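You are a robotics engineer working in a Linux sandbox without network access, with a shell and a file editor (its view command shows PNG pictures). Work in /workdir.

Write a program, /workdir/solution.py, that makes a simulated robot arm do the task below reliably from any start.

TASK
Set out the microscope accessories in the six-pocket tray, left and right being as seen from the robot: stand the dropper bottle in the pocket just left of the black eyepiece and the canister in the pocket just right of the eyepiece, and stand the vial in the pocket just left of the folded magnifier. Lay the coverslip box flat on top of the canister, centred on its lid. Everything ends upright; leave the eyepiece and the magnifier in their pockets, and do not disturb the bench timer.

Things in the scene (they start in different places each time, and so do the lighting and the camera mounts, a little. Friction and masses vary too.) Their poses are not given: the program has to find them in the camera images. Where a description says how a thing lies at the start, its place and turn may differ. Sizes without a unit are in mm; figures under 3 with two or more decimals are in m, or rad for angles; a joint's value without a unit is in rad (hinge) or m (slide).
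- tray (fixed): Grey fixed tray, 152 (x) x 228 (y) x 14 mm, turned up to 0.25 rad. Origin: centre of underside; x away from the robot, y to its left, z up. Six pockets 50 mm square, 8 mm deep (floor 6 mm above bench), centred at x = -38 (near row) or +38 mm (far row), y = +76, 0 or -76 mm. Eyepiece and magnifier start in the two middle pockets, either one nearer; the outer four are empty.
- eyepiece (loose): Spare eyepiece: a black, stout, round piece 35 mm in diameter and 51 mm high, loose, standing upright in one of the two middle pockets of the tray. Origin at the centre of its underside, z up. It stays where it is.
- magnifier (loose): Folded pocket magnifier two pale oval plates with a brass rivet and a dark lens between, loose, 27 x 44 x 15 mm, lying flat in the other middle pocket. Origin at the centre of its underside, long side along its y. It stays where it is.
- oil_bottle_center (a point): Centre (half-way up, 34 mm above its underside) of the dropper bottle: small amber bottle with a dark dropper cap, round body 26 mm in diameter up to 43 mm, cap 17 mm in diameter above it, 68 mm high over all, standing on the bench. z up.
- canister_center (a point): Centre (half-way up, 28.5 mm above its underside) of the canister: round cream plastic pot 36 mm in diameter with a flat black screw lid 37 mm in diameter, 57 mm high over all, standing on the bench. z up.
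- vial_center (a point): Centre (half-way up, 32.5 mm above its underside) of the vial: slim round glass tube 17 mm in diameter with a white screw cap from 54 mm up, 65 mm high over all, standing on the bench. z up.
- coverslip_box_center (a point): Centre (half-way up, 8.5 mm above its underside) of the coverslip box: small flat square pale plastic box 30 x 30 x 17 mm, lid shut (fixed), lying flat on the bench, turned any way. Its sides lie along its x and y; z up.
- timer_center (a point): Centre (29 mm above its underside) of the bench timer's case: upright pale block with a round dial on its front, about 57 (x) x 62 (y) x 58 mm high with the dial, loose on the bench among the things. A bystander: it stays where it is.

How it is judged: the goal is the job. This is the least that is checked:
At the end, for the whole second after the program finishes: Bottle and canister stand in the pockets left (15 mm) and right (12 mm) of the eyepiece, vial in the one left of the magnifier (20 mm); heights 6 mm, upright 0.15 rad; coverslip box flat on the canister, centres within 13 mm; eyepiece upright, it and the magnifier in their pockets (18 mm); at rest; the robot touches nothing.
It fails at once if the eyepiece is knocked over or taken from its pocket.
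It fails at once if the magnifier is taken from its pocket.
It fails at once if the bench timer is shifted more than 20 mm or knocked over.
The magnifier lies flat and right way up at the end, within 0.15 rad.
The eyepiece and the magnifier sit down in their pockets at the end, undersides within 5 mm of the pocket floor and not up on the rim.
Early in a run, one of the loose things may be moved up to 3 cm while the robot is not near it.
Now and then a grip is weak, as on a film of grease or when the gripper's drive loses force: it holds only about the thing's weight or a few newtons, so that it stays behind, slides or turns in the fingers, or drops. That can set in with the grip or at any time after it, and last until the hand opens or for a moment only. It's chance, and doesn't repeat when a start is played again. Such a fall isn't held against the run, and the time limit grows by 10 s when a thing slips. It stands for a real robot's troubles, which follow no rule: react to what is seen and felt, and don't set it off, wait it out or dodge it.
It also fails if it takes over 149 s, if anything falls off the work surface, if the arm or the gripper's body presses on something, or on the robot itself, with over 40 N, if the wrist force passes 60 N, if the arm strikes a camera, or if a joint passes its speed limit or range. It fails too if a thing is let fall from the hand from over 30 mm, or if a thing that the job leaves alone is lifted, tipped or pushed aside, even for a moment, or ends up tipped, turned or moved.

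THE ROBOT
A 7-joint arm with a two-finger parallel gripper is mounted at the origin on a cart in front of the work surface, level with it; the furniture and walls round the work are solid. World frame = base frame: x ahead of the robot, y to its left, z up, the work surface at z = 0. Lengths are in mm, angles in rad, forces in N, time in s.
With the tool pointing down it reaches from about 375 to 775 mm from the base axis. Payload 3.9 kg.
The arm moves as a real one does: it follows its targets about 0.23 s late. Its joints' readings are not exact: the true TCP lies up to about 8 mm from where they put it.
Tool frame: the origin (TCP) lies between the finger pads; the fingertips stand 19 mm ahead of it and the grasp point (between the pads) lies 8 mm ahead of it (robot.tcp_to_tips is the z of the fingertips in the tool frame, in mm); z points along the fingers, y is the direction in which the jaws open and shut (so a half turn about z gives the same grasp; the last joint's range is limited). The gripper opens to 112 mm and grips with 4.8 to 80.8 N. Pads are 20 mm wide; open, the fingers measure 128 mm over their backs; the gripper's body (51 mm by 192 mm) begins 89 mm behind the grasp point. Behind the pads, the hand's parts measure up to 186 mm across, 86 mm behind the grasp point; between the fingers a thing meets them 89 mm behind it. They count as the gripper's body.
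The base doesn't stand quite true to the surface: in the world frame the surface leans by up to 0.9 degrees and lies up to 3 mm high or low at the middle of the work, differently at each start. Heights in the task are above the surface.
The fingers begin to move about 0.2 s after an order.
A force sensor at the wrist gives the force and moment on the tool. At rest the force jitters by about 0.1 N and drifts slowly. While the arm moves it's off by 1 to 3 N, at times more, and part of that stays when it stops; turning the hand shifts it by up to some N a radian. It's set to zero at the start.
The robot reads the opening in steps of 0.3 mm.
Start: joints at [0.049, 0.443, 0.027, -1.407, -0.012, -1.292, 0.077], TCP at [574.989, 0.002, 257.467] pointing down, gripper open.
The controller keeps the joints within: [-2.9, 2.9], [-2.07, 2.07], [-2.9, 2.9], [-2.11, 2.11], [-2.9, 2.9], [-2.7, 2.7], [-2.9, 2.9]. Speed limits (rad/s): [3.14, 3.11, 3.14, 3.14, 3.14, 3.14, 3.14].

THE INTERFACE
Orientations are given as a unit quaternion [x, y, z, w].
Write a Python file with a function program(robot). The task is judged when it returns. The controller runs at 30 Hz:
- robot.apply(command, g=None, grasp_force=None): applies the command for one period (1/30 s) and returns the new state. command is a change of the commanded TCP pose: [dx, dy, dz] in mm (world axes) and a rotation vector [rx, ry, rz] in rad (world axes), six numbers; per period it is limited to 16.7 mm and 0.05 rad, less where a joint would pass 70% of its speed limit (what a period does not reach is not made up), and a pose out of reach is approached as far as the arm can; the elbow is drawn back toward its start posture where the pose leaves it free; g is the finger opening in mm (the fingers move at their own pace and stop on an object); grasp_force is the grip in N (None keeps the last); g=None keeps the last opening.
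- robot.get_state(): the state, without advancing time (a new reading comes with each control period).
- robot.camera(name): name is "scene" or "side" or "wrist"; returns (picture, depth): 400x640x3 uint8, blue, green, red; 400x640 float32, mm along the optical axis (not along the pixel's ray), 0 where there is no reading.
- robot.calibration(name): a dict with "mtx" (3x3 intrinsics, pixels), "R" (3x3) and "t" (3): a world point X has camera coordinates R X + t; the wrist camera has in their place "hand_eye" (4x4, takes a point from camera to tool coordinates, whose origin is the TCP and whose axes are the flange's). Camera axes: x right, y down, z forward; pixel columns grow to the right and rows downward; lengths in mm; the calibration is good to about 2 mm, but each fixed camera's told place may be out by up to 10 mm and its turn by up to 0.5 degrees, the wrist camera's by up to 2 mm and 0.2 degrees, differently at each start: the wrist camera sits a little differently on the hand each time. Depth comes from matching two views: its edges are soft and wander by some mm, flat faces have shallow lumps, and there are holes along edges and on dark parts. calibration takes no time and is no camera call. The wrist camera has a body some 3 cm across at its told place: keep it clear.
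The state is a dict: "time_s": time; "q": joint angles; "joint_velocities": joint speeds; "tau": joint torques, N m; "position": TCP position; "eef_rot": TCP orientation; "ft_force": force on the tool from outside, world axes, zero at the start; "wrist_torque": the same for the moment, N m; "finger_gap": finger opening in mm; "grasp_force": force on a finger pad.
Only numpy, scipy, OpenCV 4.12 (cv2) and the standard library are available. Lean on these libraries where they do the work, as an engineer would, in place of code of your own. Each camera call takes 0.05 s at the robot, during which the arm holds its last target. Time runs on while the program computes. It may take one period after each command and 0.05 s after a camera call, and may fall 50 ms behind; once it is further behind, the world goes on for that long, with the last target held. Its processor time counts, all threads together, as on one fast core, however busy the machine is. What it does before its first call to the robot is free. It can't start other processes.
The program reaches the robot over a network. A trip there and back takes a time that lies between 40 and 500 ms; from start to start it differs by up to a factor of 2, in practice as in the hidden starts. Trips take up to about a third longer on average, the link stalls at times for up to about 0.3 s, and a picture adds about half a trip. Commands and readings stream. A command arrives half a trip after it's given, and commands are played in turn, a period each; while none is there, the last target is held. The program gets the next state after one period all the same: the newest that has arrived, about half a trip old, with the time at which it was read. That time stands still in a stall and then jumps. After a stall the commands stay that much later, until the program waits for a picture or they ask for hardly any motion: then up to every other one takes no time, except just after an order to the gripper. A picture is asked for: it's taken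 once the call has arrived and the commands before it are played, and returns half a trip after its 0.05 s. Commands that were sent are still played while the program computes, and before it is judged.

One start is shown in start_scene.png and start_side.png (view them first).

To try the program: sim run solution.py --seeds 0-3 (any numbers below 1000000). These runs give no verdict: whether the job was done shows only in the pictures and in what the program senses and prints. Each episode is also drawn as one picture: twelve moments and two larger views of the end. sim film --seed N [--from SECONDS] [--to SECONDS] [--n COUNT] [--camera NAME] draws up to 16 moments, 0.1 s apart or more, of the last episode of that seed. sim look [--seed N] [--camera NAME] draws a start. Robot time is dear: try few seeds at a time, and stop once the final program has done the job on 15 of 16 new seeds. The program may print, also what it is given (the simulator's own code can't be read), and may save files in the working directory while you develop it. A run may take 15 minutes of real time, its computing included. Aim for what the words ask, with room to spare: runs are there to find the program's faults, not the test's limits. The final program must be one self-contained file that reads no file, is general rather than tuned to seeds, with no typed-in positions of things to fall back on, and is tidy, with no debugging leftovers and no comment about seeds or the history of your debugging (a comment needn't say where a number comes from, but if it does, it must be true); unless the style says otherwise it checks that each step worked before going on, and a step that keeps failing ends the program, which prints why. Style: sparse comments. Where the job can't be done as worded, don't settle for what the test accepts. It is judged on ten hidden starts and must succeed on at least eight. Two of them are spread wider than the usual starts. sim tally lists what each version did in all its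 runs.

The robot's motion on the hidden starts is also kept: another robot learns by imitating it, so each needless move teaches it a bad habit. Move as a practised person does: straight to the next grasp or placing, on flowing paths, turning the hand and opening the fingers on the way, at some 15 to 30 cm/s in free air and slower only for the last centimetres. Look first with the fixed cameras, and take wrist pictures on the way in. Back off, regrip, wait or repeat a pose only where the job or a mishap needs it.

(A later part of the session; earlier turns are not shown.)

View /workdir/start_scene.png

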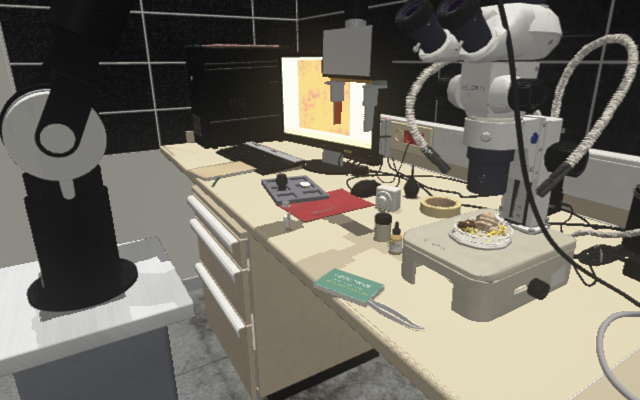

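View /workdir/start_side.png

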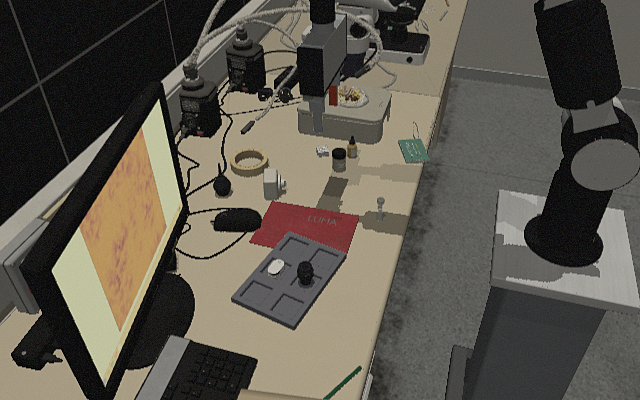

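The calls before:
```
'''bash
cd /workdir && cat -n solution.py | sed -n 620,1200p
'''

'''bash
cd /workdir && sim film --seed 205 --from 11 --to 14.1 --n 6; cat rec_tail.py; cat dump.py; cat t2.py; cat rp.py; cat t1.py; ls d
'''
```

```text
   620	    """The pose drawn back along the fingers up to the height z."""
   621	    ahead = attitude(*pose[3:])[:, 2]
   622	    return np.r_[pose[:3] + ahead * (max(z - pose[2], 40) / ahead[2]), pose[3:]]
   623	
   624	
   625	# ---------------------------------------------------------------- the job
   626	
   627	class Job:
   628	    def __init__(self, robot):
   629	        self.arm = Arm(robot)
   630	        self.things = {}
   631	        self.placed = set()
   632	        self.lost = {}         # where things that are to be searched for were last known
   633	        self.box_tumbled = False
   634	        self.failures = dict.fromkeys(SHAPES, 0)
   635	        self.view = self.tray = self.eyepiece_row = None
   636	        self.fixtures = self.clutter = self.start_places = None
   637	
   638	    def run(self):
   639	        self.survey()
   640	        while True:
   641	            while len(self.placed) < 4:
   642	                kind = self.choose()
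   643	                try:
   644	                    if kind in self.lost or kind not in self.things:
   645	                        self.search(kind)
   646	                    if kind not in self.placed:
   647	                        self.place(kind, self.pick(kind))
   648	                except Mishap as mishap:
   649	                    self.note_failure(kind, mishap)
   650	            if self.still_placed(self.overview(self.goal("box"), 170, self.arm.opening)):
   651	                return
   652	
   653	    def note_failure(self, kind, why):
   654	        print(f"{self.arm.state['time_s']:.1f} s, {kind}: {why}")
   655	        self.failures[kind] += 1
   656	        if self.failures[kind] > TRIES:
   657	            raise GiveUp(f"the {kind} failed {self.failures[kind]} times, last because {why}")
   658	        if self.arm.state["time_s"] > TIME_LIMIT:
   659	            raise GiveUp("no time is left for another try")
   660	
   661	    # What is where
   662	
   663	    def survey(self):
   664	        scene, side = self.arm.fixed_view("scene"), self.arm.fixed_view("side")
   665	        wrist = self.view = self.arm.wrist_view()
   666	        self.arm.centre_camera(wrist)
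   667	        tray = Tray.search(side) or Tray.search(wrist)
   668	        if not tray:
   669	            raise GiveUp("the tray is not to be seen")
   670	        self.tray = tray.refined(wrist)
   671	        tall = np.vstack([frame.local(view.points[(view.height > 30) & (view.height < 62)])
   672	                          for frame, view in ((tray, side), (self.tray, wrist))])
   673	        votes = {row: np.sum(length(tall - [row, 0]) < 28) for row in (-ROW, ROW)}
   674	        self.eyepiece_row = max(votes, key=votes.get)
   675	        if votes[self.eyepiece_row] < 20:
   676	            raise GiveUp("the eyepiece is not to be seen")
   677	
   678	        high = np.vstack([view.points[(view.height > 72) & (view.height < 480)] for view in (scene, side, wrist)])
   679	        own_hand = (np.abs(high[:, 1] - self.arm.pose[1]) < 170) & (high[:, 2] > 95)
   680	        self.fixtures = fixture_points(high[~own_hand])
   681	
   682	        self.update(wrist)
   683	        rough = self.on_bench(scene) + self.on_bench(side)
   684	
   685	        def doubt(item):
   686	            misfit, kind, thing = item
   687	            return misfit - sum(k == kind and length(t.base - thing.base) < 30 for _, k, t in rough)
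   688	
   689	        for _, kind, thing in sorted(rough, key=doubt):
   690	            if kind not in self.things and all(length(thing.base - t.base) > 35 for t in self.things.values()):
   691	                thing.base = wrist.at(thing.base)
   692	                self.things[kind] = thing
   693	        if not self.things:
   694	            raise GiveUp("none of the things is to be seen")
   695	        self.start_places = np.array([thing.base for thing in self.things.values()])
   696	        clutter = voxels(wrist.points[wrist.height > 6], 4)
   697	        apart = cKDTree(self.start_places[:, :2]).query(clutter[:, :2])[0] > 55
   698	        self.clutter = cKDTree(clutter[apart & ~self.tray.covers(clutter, 10)])
   699	
   700	    def on_bench(self, view):
   701	        free = view.height > 9
   702	        free[free] = ~self.tray.covers(view.points[free], 5 if view.hand else 20)
   703	        return [item for item in standing_things(view, free) if length(item[2].base[:2]) < 800]
   704	
   705	    def update(self, view):
   706	        """Takes the places of the things that stand on the bench from a wrist view."""
   707	        seen = {}
   708	        for _, kind, thing in self.on_bench(view):
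   709	            old = self.things.get(kind)
   710	            if kind in seen or kind in self.placed:
   711	                continue
   712	            if old and old.sure and (not thing.sure or length(thing.base - old.base) > 55):
   713	                continue
   714	            if kind == "timer" and old and not thing.sure:
   715	                continue
   716	            seen[kind] = thing
   717	        self.things.update(seen)
   718	        return seen
   719	
   720	    def goal(self, kind):
   721	        """Where the underside of the thing belongs, by the latest view."""
   722	        row = -self.eyepiece_row if kind == "vial" else self.eyepiece_row
   723	        column = COLUMN if kind in ("bottle", "vial") else -COLUMN
   724	        stack = SHAPES["canister"].height if kind == "box" else 0
   725	        return self.view.at(self.tray.world([row, column]), POCKET_FLOOR + self.tray.lift + stack)
   726	
   727	    def bystanders(self, kind):
   728	        """Points on the tops of all the other things."""
   729	        eyepiece, magnifier = (self.view.at(self.tray.world([side * self.eyepiece_row, 0]), POCKET_FLOOR)
   730	                               for side in (1, -1))
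   731	        points = [outline(eyepiece, 19, 51), outline(magnifier, 22, 15)]
   732	        for other, thing in self.things.items():
   733	            if other == "timer" or (other != kind and thing.axis[2] < 0.9):
   734	                points.append(thing.points)
   735	            elif other != kind:
   736	                shape = SHAPES[other]
   737	                points.append(outline(thing.base, shape.radius * (1.4 if other == "box" else 1), shape.height))
   738	        return np.vstack(points)
   739	
   740	    def loose_points(self, view, kind):
   741	        """Mask of what stands out from the bench and the tray and is none of the other things."""
   742	        mask = view.height > 6
   743	        points = view.points[mask]
   744	        free = ~self.tray.covers(points, 6) | (view.height[mask] > TRAY_TOP + 3)
   745	        free &= self.clutter.query(points, distance_upper_bound=6)[0] > 6
   746	        if not SHAPES[kind].dark_top:
   747	            free &= view.shade(mask) > 0.35
   748	        local = self.tray.local(points)
   749	        free &= (length(local - [self.eyepiece_row, 0]) > 25) | (view.height[mask] > 63)
   750	        free &= (np.abs(local + [self.eyepiece_row, 0]).max(axis=1) > 25) | (view.height[mask] > 24)
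   751	        for other, thing in self.things.items():
   752	            if other == "timer":
   753	                free &= cKDTree(thing.points[:, :2]).query(points[:, :2], distance_upper_bound=6)[0] > 6
   754	            elif other != kind and other not in self.lost:
   755	                shape = SHAPES[other]
   756	                radius = shape.radius * (1.4 if other == "box" else 1) + 4
   757	                over = points[:, 2] > thing.base[2] + shape.height + 5
   758	                free &= over | (length(points[:, :2] - thing.base[:2]) > radius)
   759	        mask[mask] = free
   760	        return mask
   761	
   762	    # Planning
   763	
   764	    def best_pose(self, options, opening, obstacles, approach):
   765	        """The cheapest of the (cost, pose) options, counting hand turn, reach and crowding."""
   766	        here = self.arm.pose
   767	        ranked = sorted(((cost + 0.5 * abs(pose[3] - here[3]), pose) for cost, pose in options), key=lambda o: o[0])
   768	        obstacles = obstacles[length(obstacles[:, :2] - ranked[0][1][:2]) < 350 + obstacles[:, 2]]
   769	        best = (np.inf, None, 0.)
   770	        for cost, pose in ranked:
   771	            if cost >= best[0]:
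   772	                break
   773	            above = approach(pose)
   774	            start = raised(here, above[2])
   775	            probes = [pose, above, (pose + above) / 2, raised(pose, above[2]),
   776	                      *np.linspace(above, start, 5)[1:-1]]
   777	            cost += max(map(awkwardness, probes))
   778	            worst = 0.
   779	            for probe in probes:
   780	                if cost + 8 * worst < best[0]:
   781	                    worst = max(worst, crowding(probe, opening, obstacles))
   782	            if cost + 8 * worst < best[0]:
   783	                best = (cost + 8 * worst, pose, worst)
   784	        return best
   785	
   786	    def any_yaw(self):
   787	        return self.arm.pose[3] + np.pi / 12 * np.arange(-12, 13)
   788	
   789	    def plan_grasp(self, kind, nearby=(), loyalty=0.):
   790	        """Returns (cost, pose, crowding) of the best grasp. Loyalty is the cost of turning the hand anew."""
   791	        thing, shape = self.things[kind], SHAPES[kind]
   792	        opening = shape.opening
   793	        lean = np.arccos(thing.axis[2])
   794	        if lean < 0.1 or lean > 2.6:
   795	            upright = lean < 0.1
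   796	            centre = thing.base + (shape.grip_height - (0 if upright else shape.height)) * UP
   797	            yaws = thing.yaw + np.pi / 2 * np.arange(-4, 5) if kind == "box" else self.any_yaw()
   798	            tilts = (0., 0.25, -0.25, 0.5, -0.5) if upright else (np.pi / 4, -np.pi / 4)
   799	            slides = (0, 6, -6) if kind == "box" else (0,)
   800	            choices = [(5 * abs(tilt) + 0.1 * abs(slide), centre + slide * rot_z(yaw)[:, 0], yaw, tilt)
   801	                       for yaw in yaws for tilt in tilts for slide in slides]
   802	        else:
   803	            # The hand takes about half of the lean now and the rest, the other way, when setting down.
   804	            # Where that does not fit, it comes from straight above to move the thing into the open.
   805	            along = shape.grip_height + 4 * np.sin(lean)
   806	            ways = [(6 * abs(share - 0.5), along, min(share * lean, MAX_TILT)) for share in (0.5, 0.42, 0.58, 0.34)]
   807	            ways += [(4 + 5 * abs(share - 0.5), share * shape.height, 0.) for share in (0.5, 0.3, 0.7)]
   808	            heading = np.arctan2(thing.axis[1], thing.axis[0])
   809	            choices = [(cost, thing.base + along * thing.axis, heading + k * np.pi, (-1.) ** k * tilt)
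   810	                       for cost, along, tilt in ways for k in range(-2, 3)]
   811	        tips = np.array([[x, side * y, 0] for x in (-15, 0, 15) for side in (1, -1)
   812	                         for y in (shape.radius, opening / 2 + 10)])
   813	        beside_tray = self.tray.covers(thing.base, 110)
   814	        options = []
   815	        for cost, centre, yaw, tilt in choices:
   816	            if abs(yaw) < np.pi:
   817	                turn = attitude(yaw, tilt)
   818	                pose = np.r_[centre - GRASP_POINT * turn[:, 2], yaw, tilt]
   819	                over_tray = beside_tray and self.tray.covers(centre + tips @ turn.T, 3).any()
   820	                floor = self.view.bench(centre) + TRAY_TOP * over_tray
   821	                turned = abs(yaw - self.arm.pose[3]) > 0.2 or abs(tilt - self.arm.pose[4]) > 0.1
   822	                cost += 3 * over_tray + loyalty * turned
   823	                options.append((cost, raised(pose, floor + 3 + fingertip_drop(tilt))))
   824	        return self.best_pose(options, opening, np.vstack([self.fixtures, self.bystanders(kind), *nearby]),
   825	                              lambda pose: backed_off(pose, self.travel_z()))
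   826	
   827	    def plan_release(self, kind, held, goal, tilt, approach, yaw_cost=lambda yaw: 0):
   828	        """The best pose that brings the point held, in the tool frame, to the goal."""
   829	        options = [(yaw_cost(yaw), np.r_[goal - attitude(yaw, tilt) @ held, yaw, tilt])
   830	                   for yaw in self.any_yaw()]
   831	        obstacles = np.vstack([self.fixtures, self.bystanders(kind)])
   832	        obstacles = obstacles[length(obstacles[:, :2] - goal[:2]) > 30]
   833	        return self.best_pose(options, SHAPES[kind].opening, obstacles, approach)[1]
   834	
   835	    def travel_z(self):
   836	        return self.view.bench(self.arm.pose) + TRAVEL_HEIGHT
   837	
   838	    def carry_height(self, kind, start, end):
   839	        """Height for the underside that clears all on the way, even if the thing slides in the fingers."""
   840	        points = self.bystanders(kind)
   841	        way = end[:2] - start[:2]
   842	        share = np.clip((points[:, :2] - start[:2]) @ way / max(way @ way, 1), 0, 1)
   843	        near = length(points[:, :2] - start[:2] - share[:, None] * way) < SHAPES[kind].radius + 35
   844	        return np.max(points[near, 2], initial=self.view.bench(end) + 25) + 45
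   845	
   846	    def choose(self):
   847	        waiting = [kind for kind in ("canister", "bottle", "vial") if kind not in self.placed] or ["box"]
   848	        for kind in waiting:
   849	            if self.failures[kind]:
   850	                return kind
   851	        known = [kind for kind in waiting if kind in self.things]
   852	        sure = [kind for kind in known if self.things[kind].sure]
   853	        return min(sure or known, default=waiting[0],
   854	                   key=lambda kind: self.plan_grasp(kind)[0] + (kind == "canister") * 0.3)
   855	
   856	    # Acting
   857	
   858	    def travel(self, pose, opening):
   859	        """Takes the empty hand to a pose, first up out of the things if it is among them."""
   860	        arm = self.arm
   861	        start = raised(arm.pose, max(self.travel_z(), min(pose[2], arm.pose[2] + 80)))
   862	
   863	        def open_on_the_way():
   864	            if arm.pose[2] > min(start[2], pose[2]) - 15:
   865	                arm.opening = opening
   866	
   867	        arm.move(start, pose, slow_start=5 if start[2] > arm.pose[2] else 0, stop=open_on_the_way)
   868	
   869	    def overview(self, place, height, opening):
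   870	        """A wide wrist view of the surroundings of a place."""
   871	        yaw = np.clip(self.arm.pose[3], -1.6, 1.6)
   872	        spot = place[:2] - 35 * np.array([np.cos(yaw), np.sin(yaw)])
   873	        spot *= np.clip(length(spot), 420, 700) / length(spot)
   874	        pose = np.r_[self.view.at(spot, height), yaw, 0.]
   875	        while crowding(pose, opening, self.fixtures) > 0.1 and abs(pose[1]) > 15:
   876	            pose[1] -= 15 * np.sign(pose[1])
< truncated lines 258-290 >
...et(kind)
   910	        if kind != "box" and (thing or old).axis[2] > 0.99:
   911	            base = centred(view, kind, (thing or old).base)
   912	            if base is not None:
   913	                thing = Thing(base if self.tray.covers(base, 0) else view.at(base), UP, sure=True)
   914	        near = (view.height > 9) & (view.height < 95)
   915	        near[near] = length(view.points[near, :2] - (thing or old).base[:2]) < 130
   916	        if not (thing and thing.sure):
   917	            thing = fallen_thing(view, kind, self.loose_points(view, kind) & near)
   918	        if not thing:
   919	            self.lost[kind] = old.base
   920	            raise Mishap("it is not where it was last seen")
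   921	        if kind == "box":
   922	            side = label_side(view, thing) if self.box_tumbled else thing.axis @ old.axis
   923	            self.box_tumbled = False
   924	            if side < -0.5:
   925	                thing.flip(shape.height)
   926	        self.things[kind] = thing
   927	        # The arm's own error differs from pose to pose; it shifts a neighbouring timer just as much.
   928	        timer, drift = self.things.get("timer"), thing.base - old.base
   929	        if again and timer and "timer" not in seen and length(drift) < 10:
   930	            timer.base, timer.points = timer.base + drift, timer.points + drift
   931	        near[near] = (view.height[near] > TRAY_TOP + 3) | ~self.tray.covers(view.points[near], 5)
   932	        points = voxels(view.points[near][::2], 5, 3) - thing.base
   933	        along = np.clip(points @ thing.axis, 0, shape.height)
   934	        own = length(points - along[:, None] * thing.axis) < shape.radius * (1.42 if kind == "box" else 1) + 7
   935	        return points[~own] + thing.base
   936	
   937	    def pick(self, kind):
   938	        arm, shape = self.arm, SHAPES[kind]
   939	        opening = shape.opening
   940	        grasp = self.plan_grasp(kind)[1]
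   941	        for look in range(5):
   942	            above = backed_off(grasp, self.travel_z())
   943	            self.travel(above, opening)
   944	            before = self.things[kind]
   945	            nearby = self.sight(kind, look > 0)
   946	            thing = self.things[kind]
   947	            rolling = thing.axis[2] < 0.9 and length(thing.base - before.base) > 8
   948	            _, grasp, crowded = self.plan_grasp(kind, [nearby], 5 if look else 1.5)
   949	            shift = backed_off(grasp, above[2]) - above
   950	            tight = crowded > 0.1
   951	            allowed = (12, 0.3, 0.1) if tight else (45, 1.7, 0.1)
   952	            if np.all(np.abs([length(shift[:2]), *shift[3:]]) < allowed) and not rolling:
   953	                break
   954	        else:
   955	            raise Mishap("the looks at it do not agree")
   956	        if crowded > 1.3:
   957	            raise GiveUp(f"there is no room for the hand at the {kind}")
   958	
   959	        height = min(TRAVEL_HEIGHT, 100 + 0.5 * length(shift[:2]) + 80 * length(shift[3:]))
   960	        entry = backed_off(grasp, self.view.bench(grasp) + height)
   961	        rest = arm.state["ft_force"]
   962	
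   963	        def bumped():
   964	            return length(arm.state["ft_force"] - rest) > 10
   965	
   966	        # Aiming a little deep and easing back keeps the lagging arm from pressing on what it holds.
   967	        if not arm.move(entry, grasp - [0, 0, 1.5, 0, 0], slow_end=60 if tight else 8, stop=bumped):
   968	            arm.unload(3)
   969	            raise Mishap("the hand met something on the way down")
   970	        arm.opening = 0
   971	        arm.wait(0.1)
   972	        arm.step(grasp)
   973	        gap = self.close(kind)
   974	        position, turn = arm.measured()
   975	        axis = thing.axis @ rot_z(grasp[3])
   976	        lean = np.arctan2(axis[0], axis[2]) if axis[2] < np.cos(0.1) else 0.
   977	        tilt = (grasp[4] - lean + np.pi) % (2 * np.pi) - np.pi if lean else grasp[4]
   978	        return Hold((thing.base - position) @ turn * [1, 0, 1], tilt, gap, tight)
   979	
   980	    def close(self, kind):
   981	        """Closes the fingers on the thing and returns the gap."""
   982	        arm, shape = self.arm, SHAPES[kind]
   983	        arm.opening = 0
   984	        readings = {}
   985	
   986	        def closed():
   987	            readings[arm.state["time_s"]] = arm.state["finger_gap"]
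   988	            gaps = list(readings.values())[-3:]
   989	            return max(gaps) < shape.opening - 8 and np.ptp(gaps) < 0.4 and arm.state["grasp_force"] > 0.5
   990	
   991	        arm.wait(1.4, closed)
   992	        gap = arm.state["finger_gap"]
   993	        if abs(gap - 2 * shape.radius) > 4:
   994	            self.let_go(kind)
   995	            raise Mishap(f"the fingers closed to {gap:.0f} mm")
   996	        return gap
   997	
   998	    def let_go(self, kind):
   999	        opening = self.arm.opening = SHAPES[kind].opening
  1000	        self.arm.wait(1.5, lambda: self.arm.state["finger_gap"] > opening - 12)
  1001	
  1002	    def slipped(self, hold):
  1003	        return abs(self.arm.state["finger_gap"] - hold.gap) > 3
  1004	
  1005	    def check_held(self, kind, hold):
  1006	        """After the gap has changed: raises if the thing is gone, and else notes the new gap."""
  1007	        arm = self.arm
  1008	        place = arm.state["position"]
  1009	        arm.wait(0.5, lambda: arm.state["finger_gap"] < 4)
  1010	        if arm.state["finger_gap"] < 4:
  1011	            self.box_tumbled |= kind == "box"
  1012	            if length(place[:2] - self.things[kind].base[:2]) > 40:
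  1013	                self.lost[kind] = place
  1014	            raise Mishap("it slipped out of the fingers")
  1015	        hold.gap = arm.state["finger_gap"]
  1016	
  1017	    def carry(self, kind, hold, above, lifting):
  1018	        """Takes the load to a pose. Returns False if it shifted on the way and is still held."""
  1019	        arm = self.arm
  1020	        start = arm.pose
  1021	        top = backed_off(start, above[2]) if lifting else raised(start, above[2])
  1022	        grips = []
  1023	
  1024	        def trouble():
  1025	            grips.append(arm.state["grasp_force"])
  1026	            weak = len(grips) > 3 and max(grips[-3:]) < GRIP_FORCE / 2
  1027	            return (weak and lifting and arm.pose[2] < above[2] - 6) or self.slipped(hold)
  1028	
  1029	        while not arm.move(top, above, slow_start=45 if hold.tight else 5, stop=trouble):
  1030	            arm.brake()
  1031	            if self.slipped(hold):
  1032	                self.check_held(kind, hold)
  1033	                return False
  1034	            self.regrip(kind, hold, start)
  1035	        return True
  1036	
  1037	    def regrip(self, kind, hold, grasp):
  1038	        """Puts the thing back from the start of the lift and grips it anew."""
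  1039	        arm = self.arm
  1040	        way = [backed_off(grasp, arm.pose[2] - 10), grasp] if arm.pose[2] > grasp[2] + 50 else [grasp]
  1041	        lowered = arm.move(*way, slow_end=45 if hold.tight else 5, stop=lambda: self.slipped(hold))
  1042	        arm.wait(0.2)
  1043	        self.let_go(kind)
  1044	        seen = lowered and pose_in_hand(arm.wrist_view(), kind, hold, 4)
  1045	        if not seen or length(seen.base - hold.base) > 5 or abs(seen.tilt - hold.tilt) > 0.15:
  1046	            raise Mishap("the grip went weak and it shifted")
  1047	        self.note_failure(kind, "the grip went weak")
  1048	        hold.gap = self.close(kind)
  1049	
  1050	    def place(self, kind, hold):
  1051	        arm = self.arm
  1052	        for attempt in range(4):
  1053	            if abs(hold.tilt) > MAX_TILT:
  1054	                self.put_down(kind, hold, hold.tilt - np.sign(hold.tilt) * np.pi / 2)
  1055	                raise Mishap("it had to be laid on its side to be taken afresh")
  1056	            if kind == "box" and "canister" not in self.placed:
  1057	                break
  1058	            goal = self.goal(kind)
  1059	            rise = self.carry_height(kind, arm.pose, goal) - goal[2]
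  1060	            # Stop a little short where the hand or its load would hide the goal.
  1061	            short = (20 if kind == "box" else 0) + rise * np.tan(max(0, -hold.tilt))
  1062	
  1063	            def stand_off(pose):
  1064	                return pose + np.r_[rot_z(pose[3]) @ [-short, 0, rise], 0, 0]
  1065	
  1066	            above = stand_off(self.plan_release(kind, hold.base, goal, hold.tilt, stand_off))
  1067	            arrived = self.carry(kind, hold, above, attempt == 0)
  1068	            view = self.view = arm.look(at_rest=attempt > 0)
  1069	            if self.slipped(hold):
  1070	                self.check_held(kind, hold)
  1071	            hold = self.reseated(kind, hold, view)
  1072	            if not arrived or abs(hold.tilt - above[4]) > 0.2:
  1073	                continue
  1074	            self.tray = self.tray.refined(view)
  1075	            if not self.still_placed(view) and kind == "box":
  1076	                continue
  1077	            goal = self.lid(view) if kind == "box" else self.goal(kind)
  1078	            release = np.r_[goal - attitude(above[3], hold.tilt) @ hold.base, above[3], hold.tilt]
  1079	            release = raised(release, goal[2] + (0 if kind == "box" else TRAY_TOP - POCKET_FLOOR)
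  1080	                             + 2 + fingertip_drop(hold.tilt))
  1081	            entry = raised(release, release[2] + (rise if length(release[:2] - above[:2]) > 28 else 0.6 * rise))
  1082	            if self.set_down(entry, release, hold):
  1083	                self.let_go(kind)
  1084	                return self.confirm(kind, hold, goal)
  1085	            if self.slipped(hold):
  1086	                self.check_held(kind, hold)
  1087	        self.put_down(kind, hold, np.clip(hold.tilt, -MAX_TILT, MAX_TILT))
  1088	        raise Mishap("it could not be set down in its place")
  1089	
  1090	    def reseated(self, kind, hold, view):
  1091	        """The hold as the picture shows it, if the thing has slid or turned in the fingers."""
  1092	        position, turn = view.hand
  1093	        underside = position + turn @ hold.base
  1094	        seen = pose_in_hand(view, kind, hold, max(TRAY_TOP + 4, underside[2] - view.bench(underside) - 40))
  1095	        if not seen:
  1096	            return hold
  1097	        if abs(seen.tilt - hold.tilt) < 0.07:
  1098	            return Hold(seen.base, hold.tilt, hold.gap) if length(seen.base - hold.base) > 2 else hold
  1099	        print(f"{self.arm.state['time_s']:.1f} s, {kind}: it has turned in the fingers")
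  1100	        return seen
  1101	
  1102	    def lid(self, view):
  1103	        """The middle of the canister's lid."""
  1104	        base = centred(view, "canister", self.goal("canister"))
  1105	        return self.goal("box") if base is None else base + SHAPES["canister"].height * UP
  1106	
  1107	    def set_down(self, entry, release, hold):
  1108	        """Lowers the load until it is borne. Returns False if it stopped in the wrong place."""
  1109	        arm = self.arm
  1110	        forces = []
  1111	
  1112	        def stop():
  1113	            forces.append(arm.state["ft_force"][2])
  1114	            touched = forces[-1] - np.median(forces[-25:]) > (6 if arm.pose[2] > release[2] + 1 else 3)
  1115	            return touched or self.slipped(hold)
  1116	
  1117	        if arm.move(entry, raised(release, release[2] + 0.3), slow_end=10, stop=stop):
  1118	            for n in range(40):
  1119	                arm.step(arm.pose - [0, 0, 0.08 if n < 30 else 0.16, 0, 0])
  1120	                if stop():
  1121	                    break
  1122	        arm.unload()
  1123	        error = arm.state["position"] - release[:3]
  1124	        return error[2] < 4 and length(error[:2]) < 5
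  1125	
  1126	    def confirm(self, kind, hold, goal):
  1127	        """Checks that the thing stands where it was let go."""
  1128	        view = self.arm.wrist_view()
  1129	        position, turn = view.hand
  1130	        seen = pose_in_hand(view, kind, hold, max(TRAY_TOP + 4, goal[2] - view.bench(goal) + 4))
  1131	        if not seen or abs(seen.tilt - self.arm.pose[4]) > 0.15 or length(position + turn @ seen.base - goal) > 8:
  1132	            self.lost[kind] = goal
  1133	            raise Mishap("it does not stand right in its place")
  1134	        self.things[kind] = Thing(goal, UP, sure=True)
  1135	        self.placed.add(kind)
  1136	
  1137	    def put_down(self, kind, hold, tilt):
  1138	        """Puts the load on the freest of the spots among the things' start places."""
  1139	        arm, shape = self.arm, SHAPES[kind]
  1140	        spots = (self.start_places[:, None] + self.start_places).reshape(-1, 3) / 2
  1141	        obstacles = np.vstack([self.fixtures, self.bystanders(kind)])
  1142	        room = cKDTree(obstacles[:, :2]).query(spots[:, :2])[0]
  1143	        spot = spots[np.argmax(room - 200 * self.tray.covers(spots, 60) - 0.2 * np.abs(length(spots) - 580))]
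  1144	        middle = hold.base + attitude(0, hold.tilt).T @ UP * shape.height / 2
  1145	        lean = tilt - hold.tilt
  1146	        height = abs(np.cos(lean)) * shape.height / 2 + abs(np.sin(lean)) * shape.radius
  1147	        centre = self.view.at(spot, height)
  1148	
  1149	        def next_grasp_cost(yaw):
  1150	            grasp = np.r_[centre, yaw, lean / 2]
  1151	            return sum(awkwardness(pose) + 8 * crowding(pose, shape.opening, obstacles)
  1152	                       for pose in (grasp, backed_off(grasp, self.travel_z())))
  1153	
  1154	        z = self.travel_z() + 30
  1155	        release = self.plan_release(kind, middle, centre, tilt, lambda pose: raised(pose, z), next_grasp_cost)
  1156	        release = raised(release, self.view.bench(spot) + 2 + fingertip_drop(tilt))
  1157	        arm.move(raised(arm.pose, z), raised(release, z), slow_start=5)
  1158	        release[2] += arm.look(at_rest=True).bench(spot) - self.view.bench(spot)
  1159	        self.set_down(arm.pose, release, hold)
  1160	        self.let_go(kind)
  1161	        self.lost[kind] = spot
  1162	
  1163	    def still_placed(self, view):
  1164	        """Takes whatever has left its place off the list of things done. True if nothing has."""
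  1165	        gone = [kind for kind in sorted(self.placed) if seen_through(view, kind, self.goal(kind))]
  1166	        for kind in gone:
  1167	            self.placed.remove(kind)
  1168	            self.lost[kind] = self.goal(kind)
  1169	            self.note_failure(kind, "it is no longer in its place")
  1170	        return not gone
  1171	
  1172	
  1173	def program(robot):
  1174	    job = Job(robot)
  1175	    try:
  1176	        job.run()
  1177	        print(f"Done after {job.arm.state['time_s']:.1f} s.")
  1178	    except (GiveUp, Mishap) as reason:
  1179	        print(f"Stopped: {reason}.")
```

```text
picture: /workdir/pics/part_3_205.png

import pickle, time, traceback
_program = program
class Rec:
    def __init__(s, r): s.r=r; s.L=[]; s.P=[]; s.cal={n:r.calibration(n) for n in('scene','side','wrist')}; s.job=None
    def get_state(s): return s.r.get_state()
    def calibration(s,n): return s.cal[n]
    def apply(s,c,g=None,f=None):
        st=s.r.apply(c,g,f); s.L.append(dict(st,cmd=s.job.arm.pose+np.r_[c[:3],0,0],g=g)); return st
    def camera(s,n):
        a=s.r.get_state(); im=s.r.camera(n); s.P.append(dict(n=n,a=a,b=s.r.get_state(),im=im,i=len(s.L))); return im
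def _trace(cls,name,show):
    f=getattr(cls,name) if cls else globals()[name]
    def g(*a,**k):
        r=f(*a,**k); print('   ',round(REC.r.get_state()['time_s'],2),name,show(a,r)); return r
    if cls: setattr(cls,name,g)
    else: globals()[name]=g
np.set_printoptions(precision=2,suppress=True,linewidth=200)
_trace(Job,'sight',lambda a,r:(a[1],a[0].things[a[1]].base,a[0].things[a[1]].axis))
_trace(Job,'pick',lambda a,r:(a[1],a[0].arm.pose,r.base,round(float(r.tilt),2),round(r.gap,1)))
_trace(None,'pose_in_hand',lambda a,r:r and (r.base,round(float(r.tilt),3)))
_trace(None,'fallen_thing',lambda a,r:r and (r.base,r.axis))
_trace(Job,'lid',lambda a,r:r-a[0].goal("box"))
_trace(Job,'set_down',lambda a,r:(bool(r),a[2],a[0].arm.state['position']-a[2][:3],a[0].tray.centre,round(float(a[0].tray.yaw),3),round(float(a[0].tray.lift),1)))
def program(robot):
    global REC
    REC=r=Rec(robot); job=r.job=Job(r)
    if 'hook' in globals(): hook(job)
    try: job.run(); print('Done',job.arm.state['time_s'])
    except (GiveUp,Mishap) as e: print('Stopped',e)
    except Exception: print(traceback.format_exc())
    n='/workdir/d/r_%d_%d.pkl'%(tuple(job.tray.centre.round()));print(n)
    pickle.dump((r.L,r.P,r.cal),open(n,'wb'))
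import numpy as np, pickle, os, time
def program(robot):
    D={'s':robot.get_state()}
    for n in ('scene','side','wrist'):
        D[n]=robot.camera(n); D[n+'_c']=robot.calibration(n)
        print(n,robot.get_state()['time_s'])
    i=len(os.listdir('/workdir/d'))
    if i==0: print(D['s'],D['scene_c'],D['side_c'],D['wrist_c'])
    pickle.dump(D,open('/workdir/d/s_%d.pkl'%time.time_ns(),'wb'))
import numpy as np,v,cv2,solution as S
from a import *
class Fake:
    def __init__(s,D):s.D=D
    def get_state(s):return s.D['s']
    def calibration(s,n):return s.D[n+'_c']
    def camera(s,n):return s.D[n]
def view(P,a,b,ra,rb,c,rc,k=3):
    im=np.zeros((rb[1]-rb[0],ra[1]-ra[0],3),np.uint8)
    P=P[(P[:,a]>ra[0])&(P[:,a]<ra[1]-1)&(P[:,b]>rb[0]+1)&(P[:,b]<rb[1])&(P[:,c]>rc[0])&(P[:,c]<rc[1])];P=P[np.argsort(P[:,c])]
    col=cv2.applyColorMap(((P[:,c]-rc[0])/(rc[1]-rc[0])*255).astype(np.uint8)[:,None],cv2.COLORMAP_TURBO)[:,0]
    im[(rb[1]-P[:,b]).astype(int),(P[:,a]-ra[0]).astype(int)]=col
    im=cv2.dilate(im,np.ones((k,k)))
    for x in range(ra[0],ra[1],50):cv2.putText(im,'|%d'%x,(x-ra[0],12),0,.35,(255,255,255))
    for x in range(rb[0],rb[1],100):cv2.putText(im,'_%d'%x,(0,rb[1]-x),0,.4,(255,255,255))
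    return im
A=[];B=[]
for D in v.Ds:
    j=S.Job(Fake(D));j.survey();A.append(view(j.fixtures,1,2,(-350,-110),(0,500),0,(350,850)));B.append(view(j.fixtures,1,0,(-350,-110),(350,850),2,(50,500)))
C=[]
for p in PI:
    if p['n']!='wrist' and p['tag'] in('hover','tilt'):
        D={p['n']:p['im'],p['n']+'_c':cal[p['n']]};P,m=v.cloud(D,p['n']);d=p['im'][1]
        g=cv2.morphologyEx(d,cv2.MORPH_GRADIENT,np.ones((3,3)));T=(P[m&(g<40)]-p['b']['position'])@Ro.from_quat(p['b']['eef_rot']).as_matrix();T[:,2]*=-1
        C+=[view(T,0,2,(-120,120),(-50,500),1,(-100,100),2),view(T,1,2,(-120,120),(-50,500),0,(-80,80),2)]
cv2.imwrite('pics/f.png',np.vstack([np.hstack(A),np.hstack(B),np.hstack(C)]))
import pickle,numpy as np,cv2,solution as S
np.set_printoptions(precision=2,suppress=True,linewidth=200)
class Fake:
    def __init__(s,cal,st):s.cal=cal;s.st=st;s.p=None
    def get_state(s):return s.st
    def calibration(s,n):return s.cal[n]
    def camera(s,n):s.st=s.p['b'];return s.p['im']
def load(f):
    L,P,cal=pickle.load(open(f,'rb'));r=Fake(cal,P[0]['a']);arm=S.Arm(r)
    def view(t):
        r.p=min([p for p in P if p['n']=='wrist'],key=lambda p:abs(p['b']['time_s']-t));r.st=r.p['a'];return arm.wrist_view()
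    arm.centre_camera(view(0));return L,P,view
def hand_plot(vw,kind,holds):
    pos,R=vw.hand;T=(vw.points-pos)@R;m=(abs(T[:,1])<S.SHAPES[kind].radius-3)&(abs(T[:,0])<50)&(T[:,2]<70)&(T[:,2]>-50)
    im=np.full((600,500,3),(255,200,150),np.uint8);f=lambda x,z:(int(250+5*x),int(250+5*z))
    for q,c in zip(T[m],vw.colour[m]):cv2.circle(im,f(q[0],q[2]),1,c.tolist(),-1)
    for h,c in zip(holds,[(0,0,255),(0,150,0)]):
        if h is None: continue
        a=S.attitude(0,h.tilt).T@S.UP;n=np.cross([0,1,0],a)
        for r,lo,hi in S.SHAPES[kind].parts: cv2.polylines(im,[np.array([f(*(h.base+a*z+n*x)[[0,2]]) for x,z in((r,lo),(r,hi),(-r,hi),(-r,lo))])],True,c)
    return im
import sys,time,numpy as np,v,solution as S
np.set_printoptions(precision=1,suppress=True,linewidth=200)
class Fake:
    def __init__(s,D):s.D=D
    def get_state(s):return s.D['s']
    def calibration(s,n):return s.D[n+'_c']
    def camera(s,n):return s.D[n]
for D in v.Ds:
    j=S.Job(Fake(D));t=time.time();j.survey();t1=time.time();k=j.choose();print('----',round(t1-t,3),round(time.time()-t1,3),k,j.tray.centre,round(j.tray.yaw,3),round(j.tray.lift,1),j.eyepiece_row,len(j.fixtures),round(j.arm.hand_eye[1,3]-D['wrist_c']['hand_eye'][1,3],2))
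    tr=S.Tray.search(j.arm.fixed_view('side'));print('side tray',tr.centre,round(tr.yaw,3))
    for n in('scene','side','wrist'):
        vw=j.arm.fixed_view(n) if n!='wrist' else j.arm.wrist_view()
        free=(vw.height>9)&~j.tray.covers(vw.points,20)
        print(n,[(k,round(float(m),1),*t.base[:2].round().astype(int).tolist()) for m,k,t in sorted(S.standing_things(vw,free),key=lambda a:a[1])])
    for k in j.things:
        if k!='timer':c,p,w=j.plan_grasp(k);print('  ',k,round(c,2),p,round(w,2))
r_484_296.pkl
r_490_258.pkl
r_502_251.pkl
r_504_265.pkl
r_504_307.pkl
r_509_350.pkl
r_524_314.pkl
r_541_287.pkl
r_550_213.pkl
r_552_213.pkl
r_553_174.pkl
r_554_173.pkl
r_554_212.pkl
r_555_172.pkl
r_557_360.pkl
r_565_332.pkl
r_568_264.pkl
r_569_269.pkl
r_570_263.pkl
r_570_264.pkl
r_580_351.pkl
r_581_347.pkl
r_582_346.pkl
r_594_246.pkl
s_1799216086782846019.pkl
s_1799216087452612406.pkl
s_1799216087474612149.pkl
s_1799216087961777478.pkl
s_1799216108778720801.pkl
s_1799216113246728176.pkl
s_1799216113643340762.pkl
s_1799216115454639528.pkl
```

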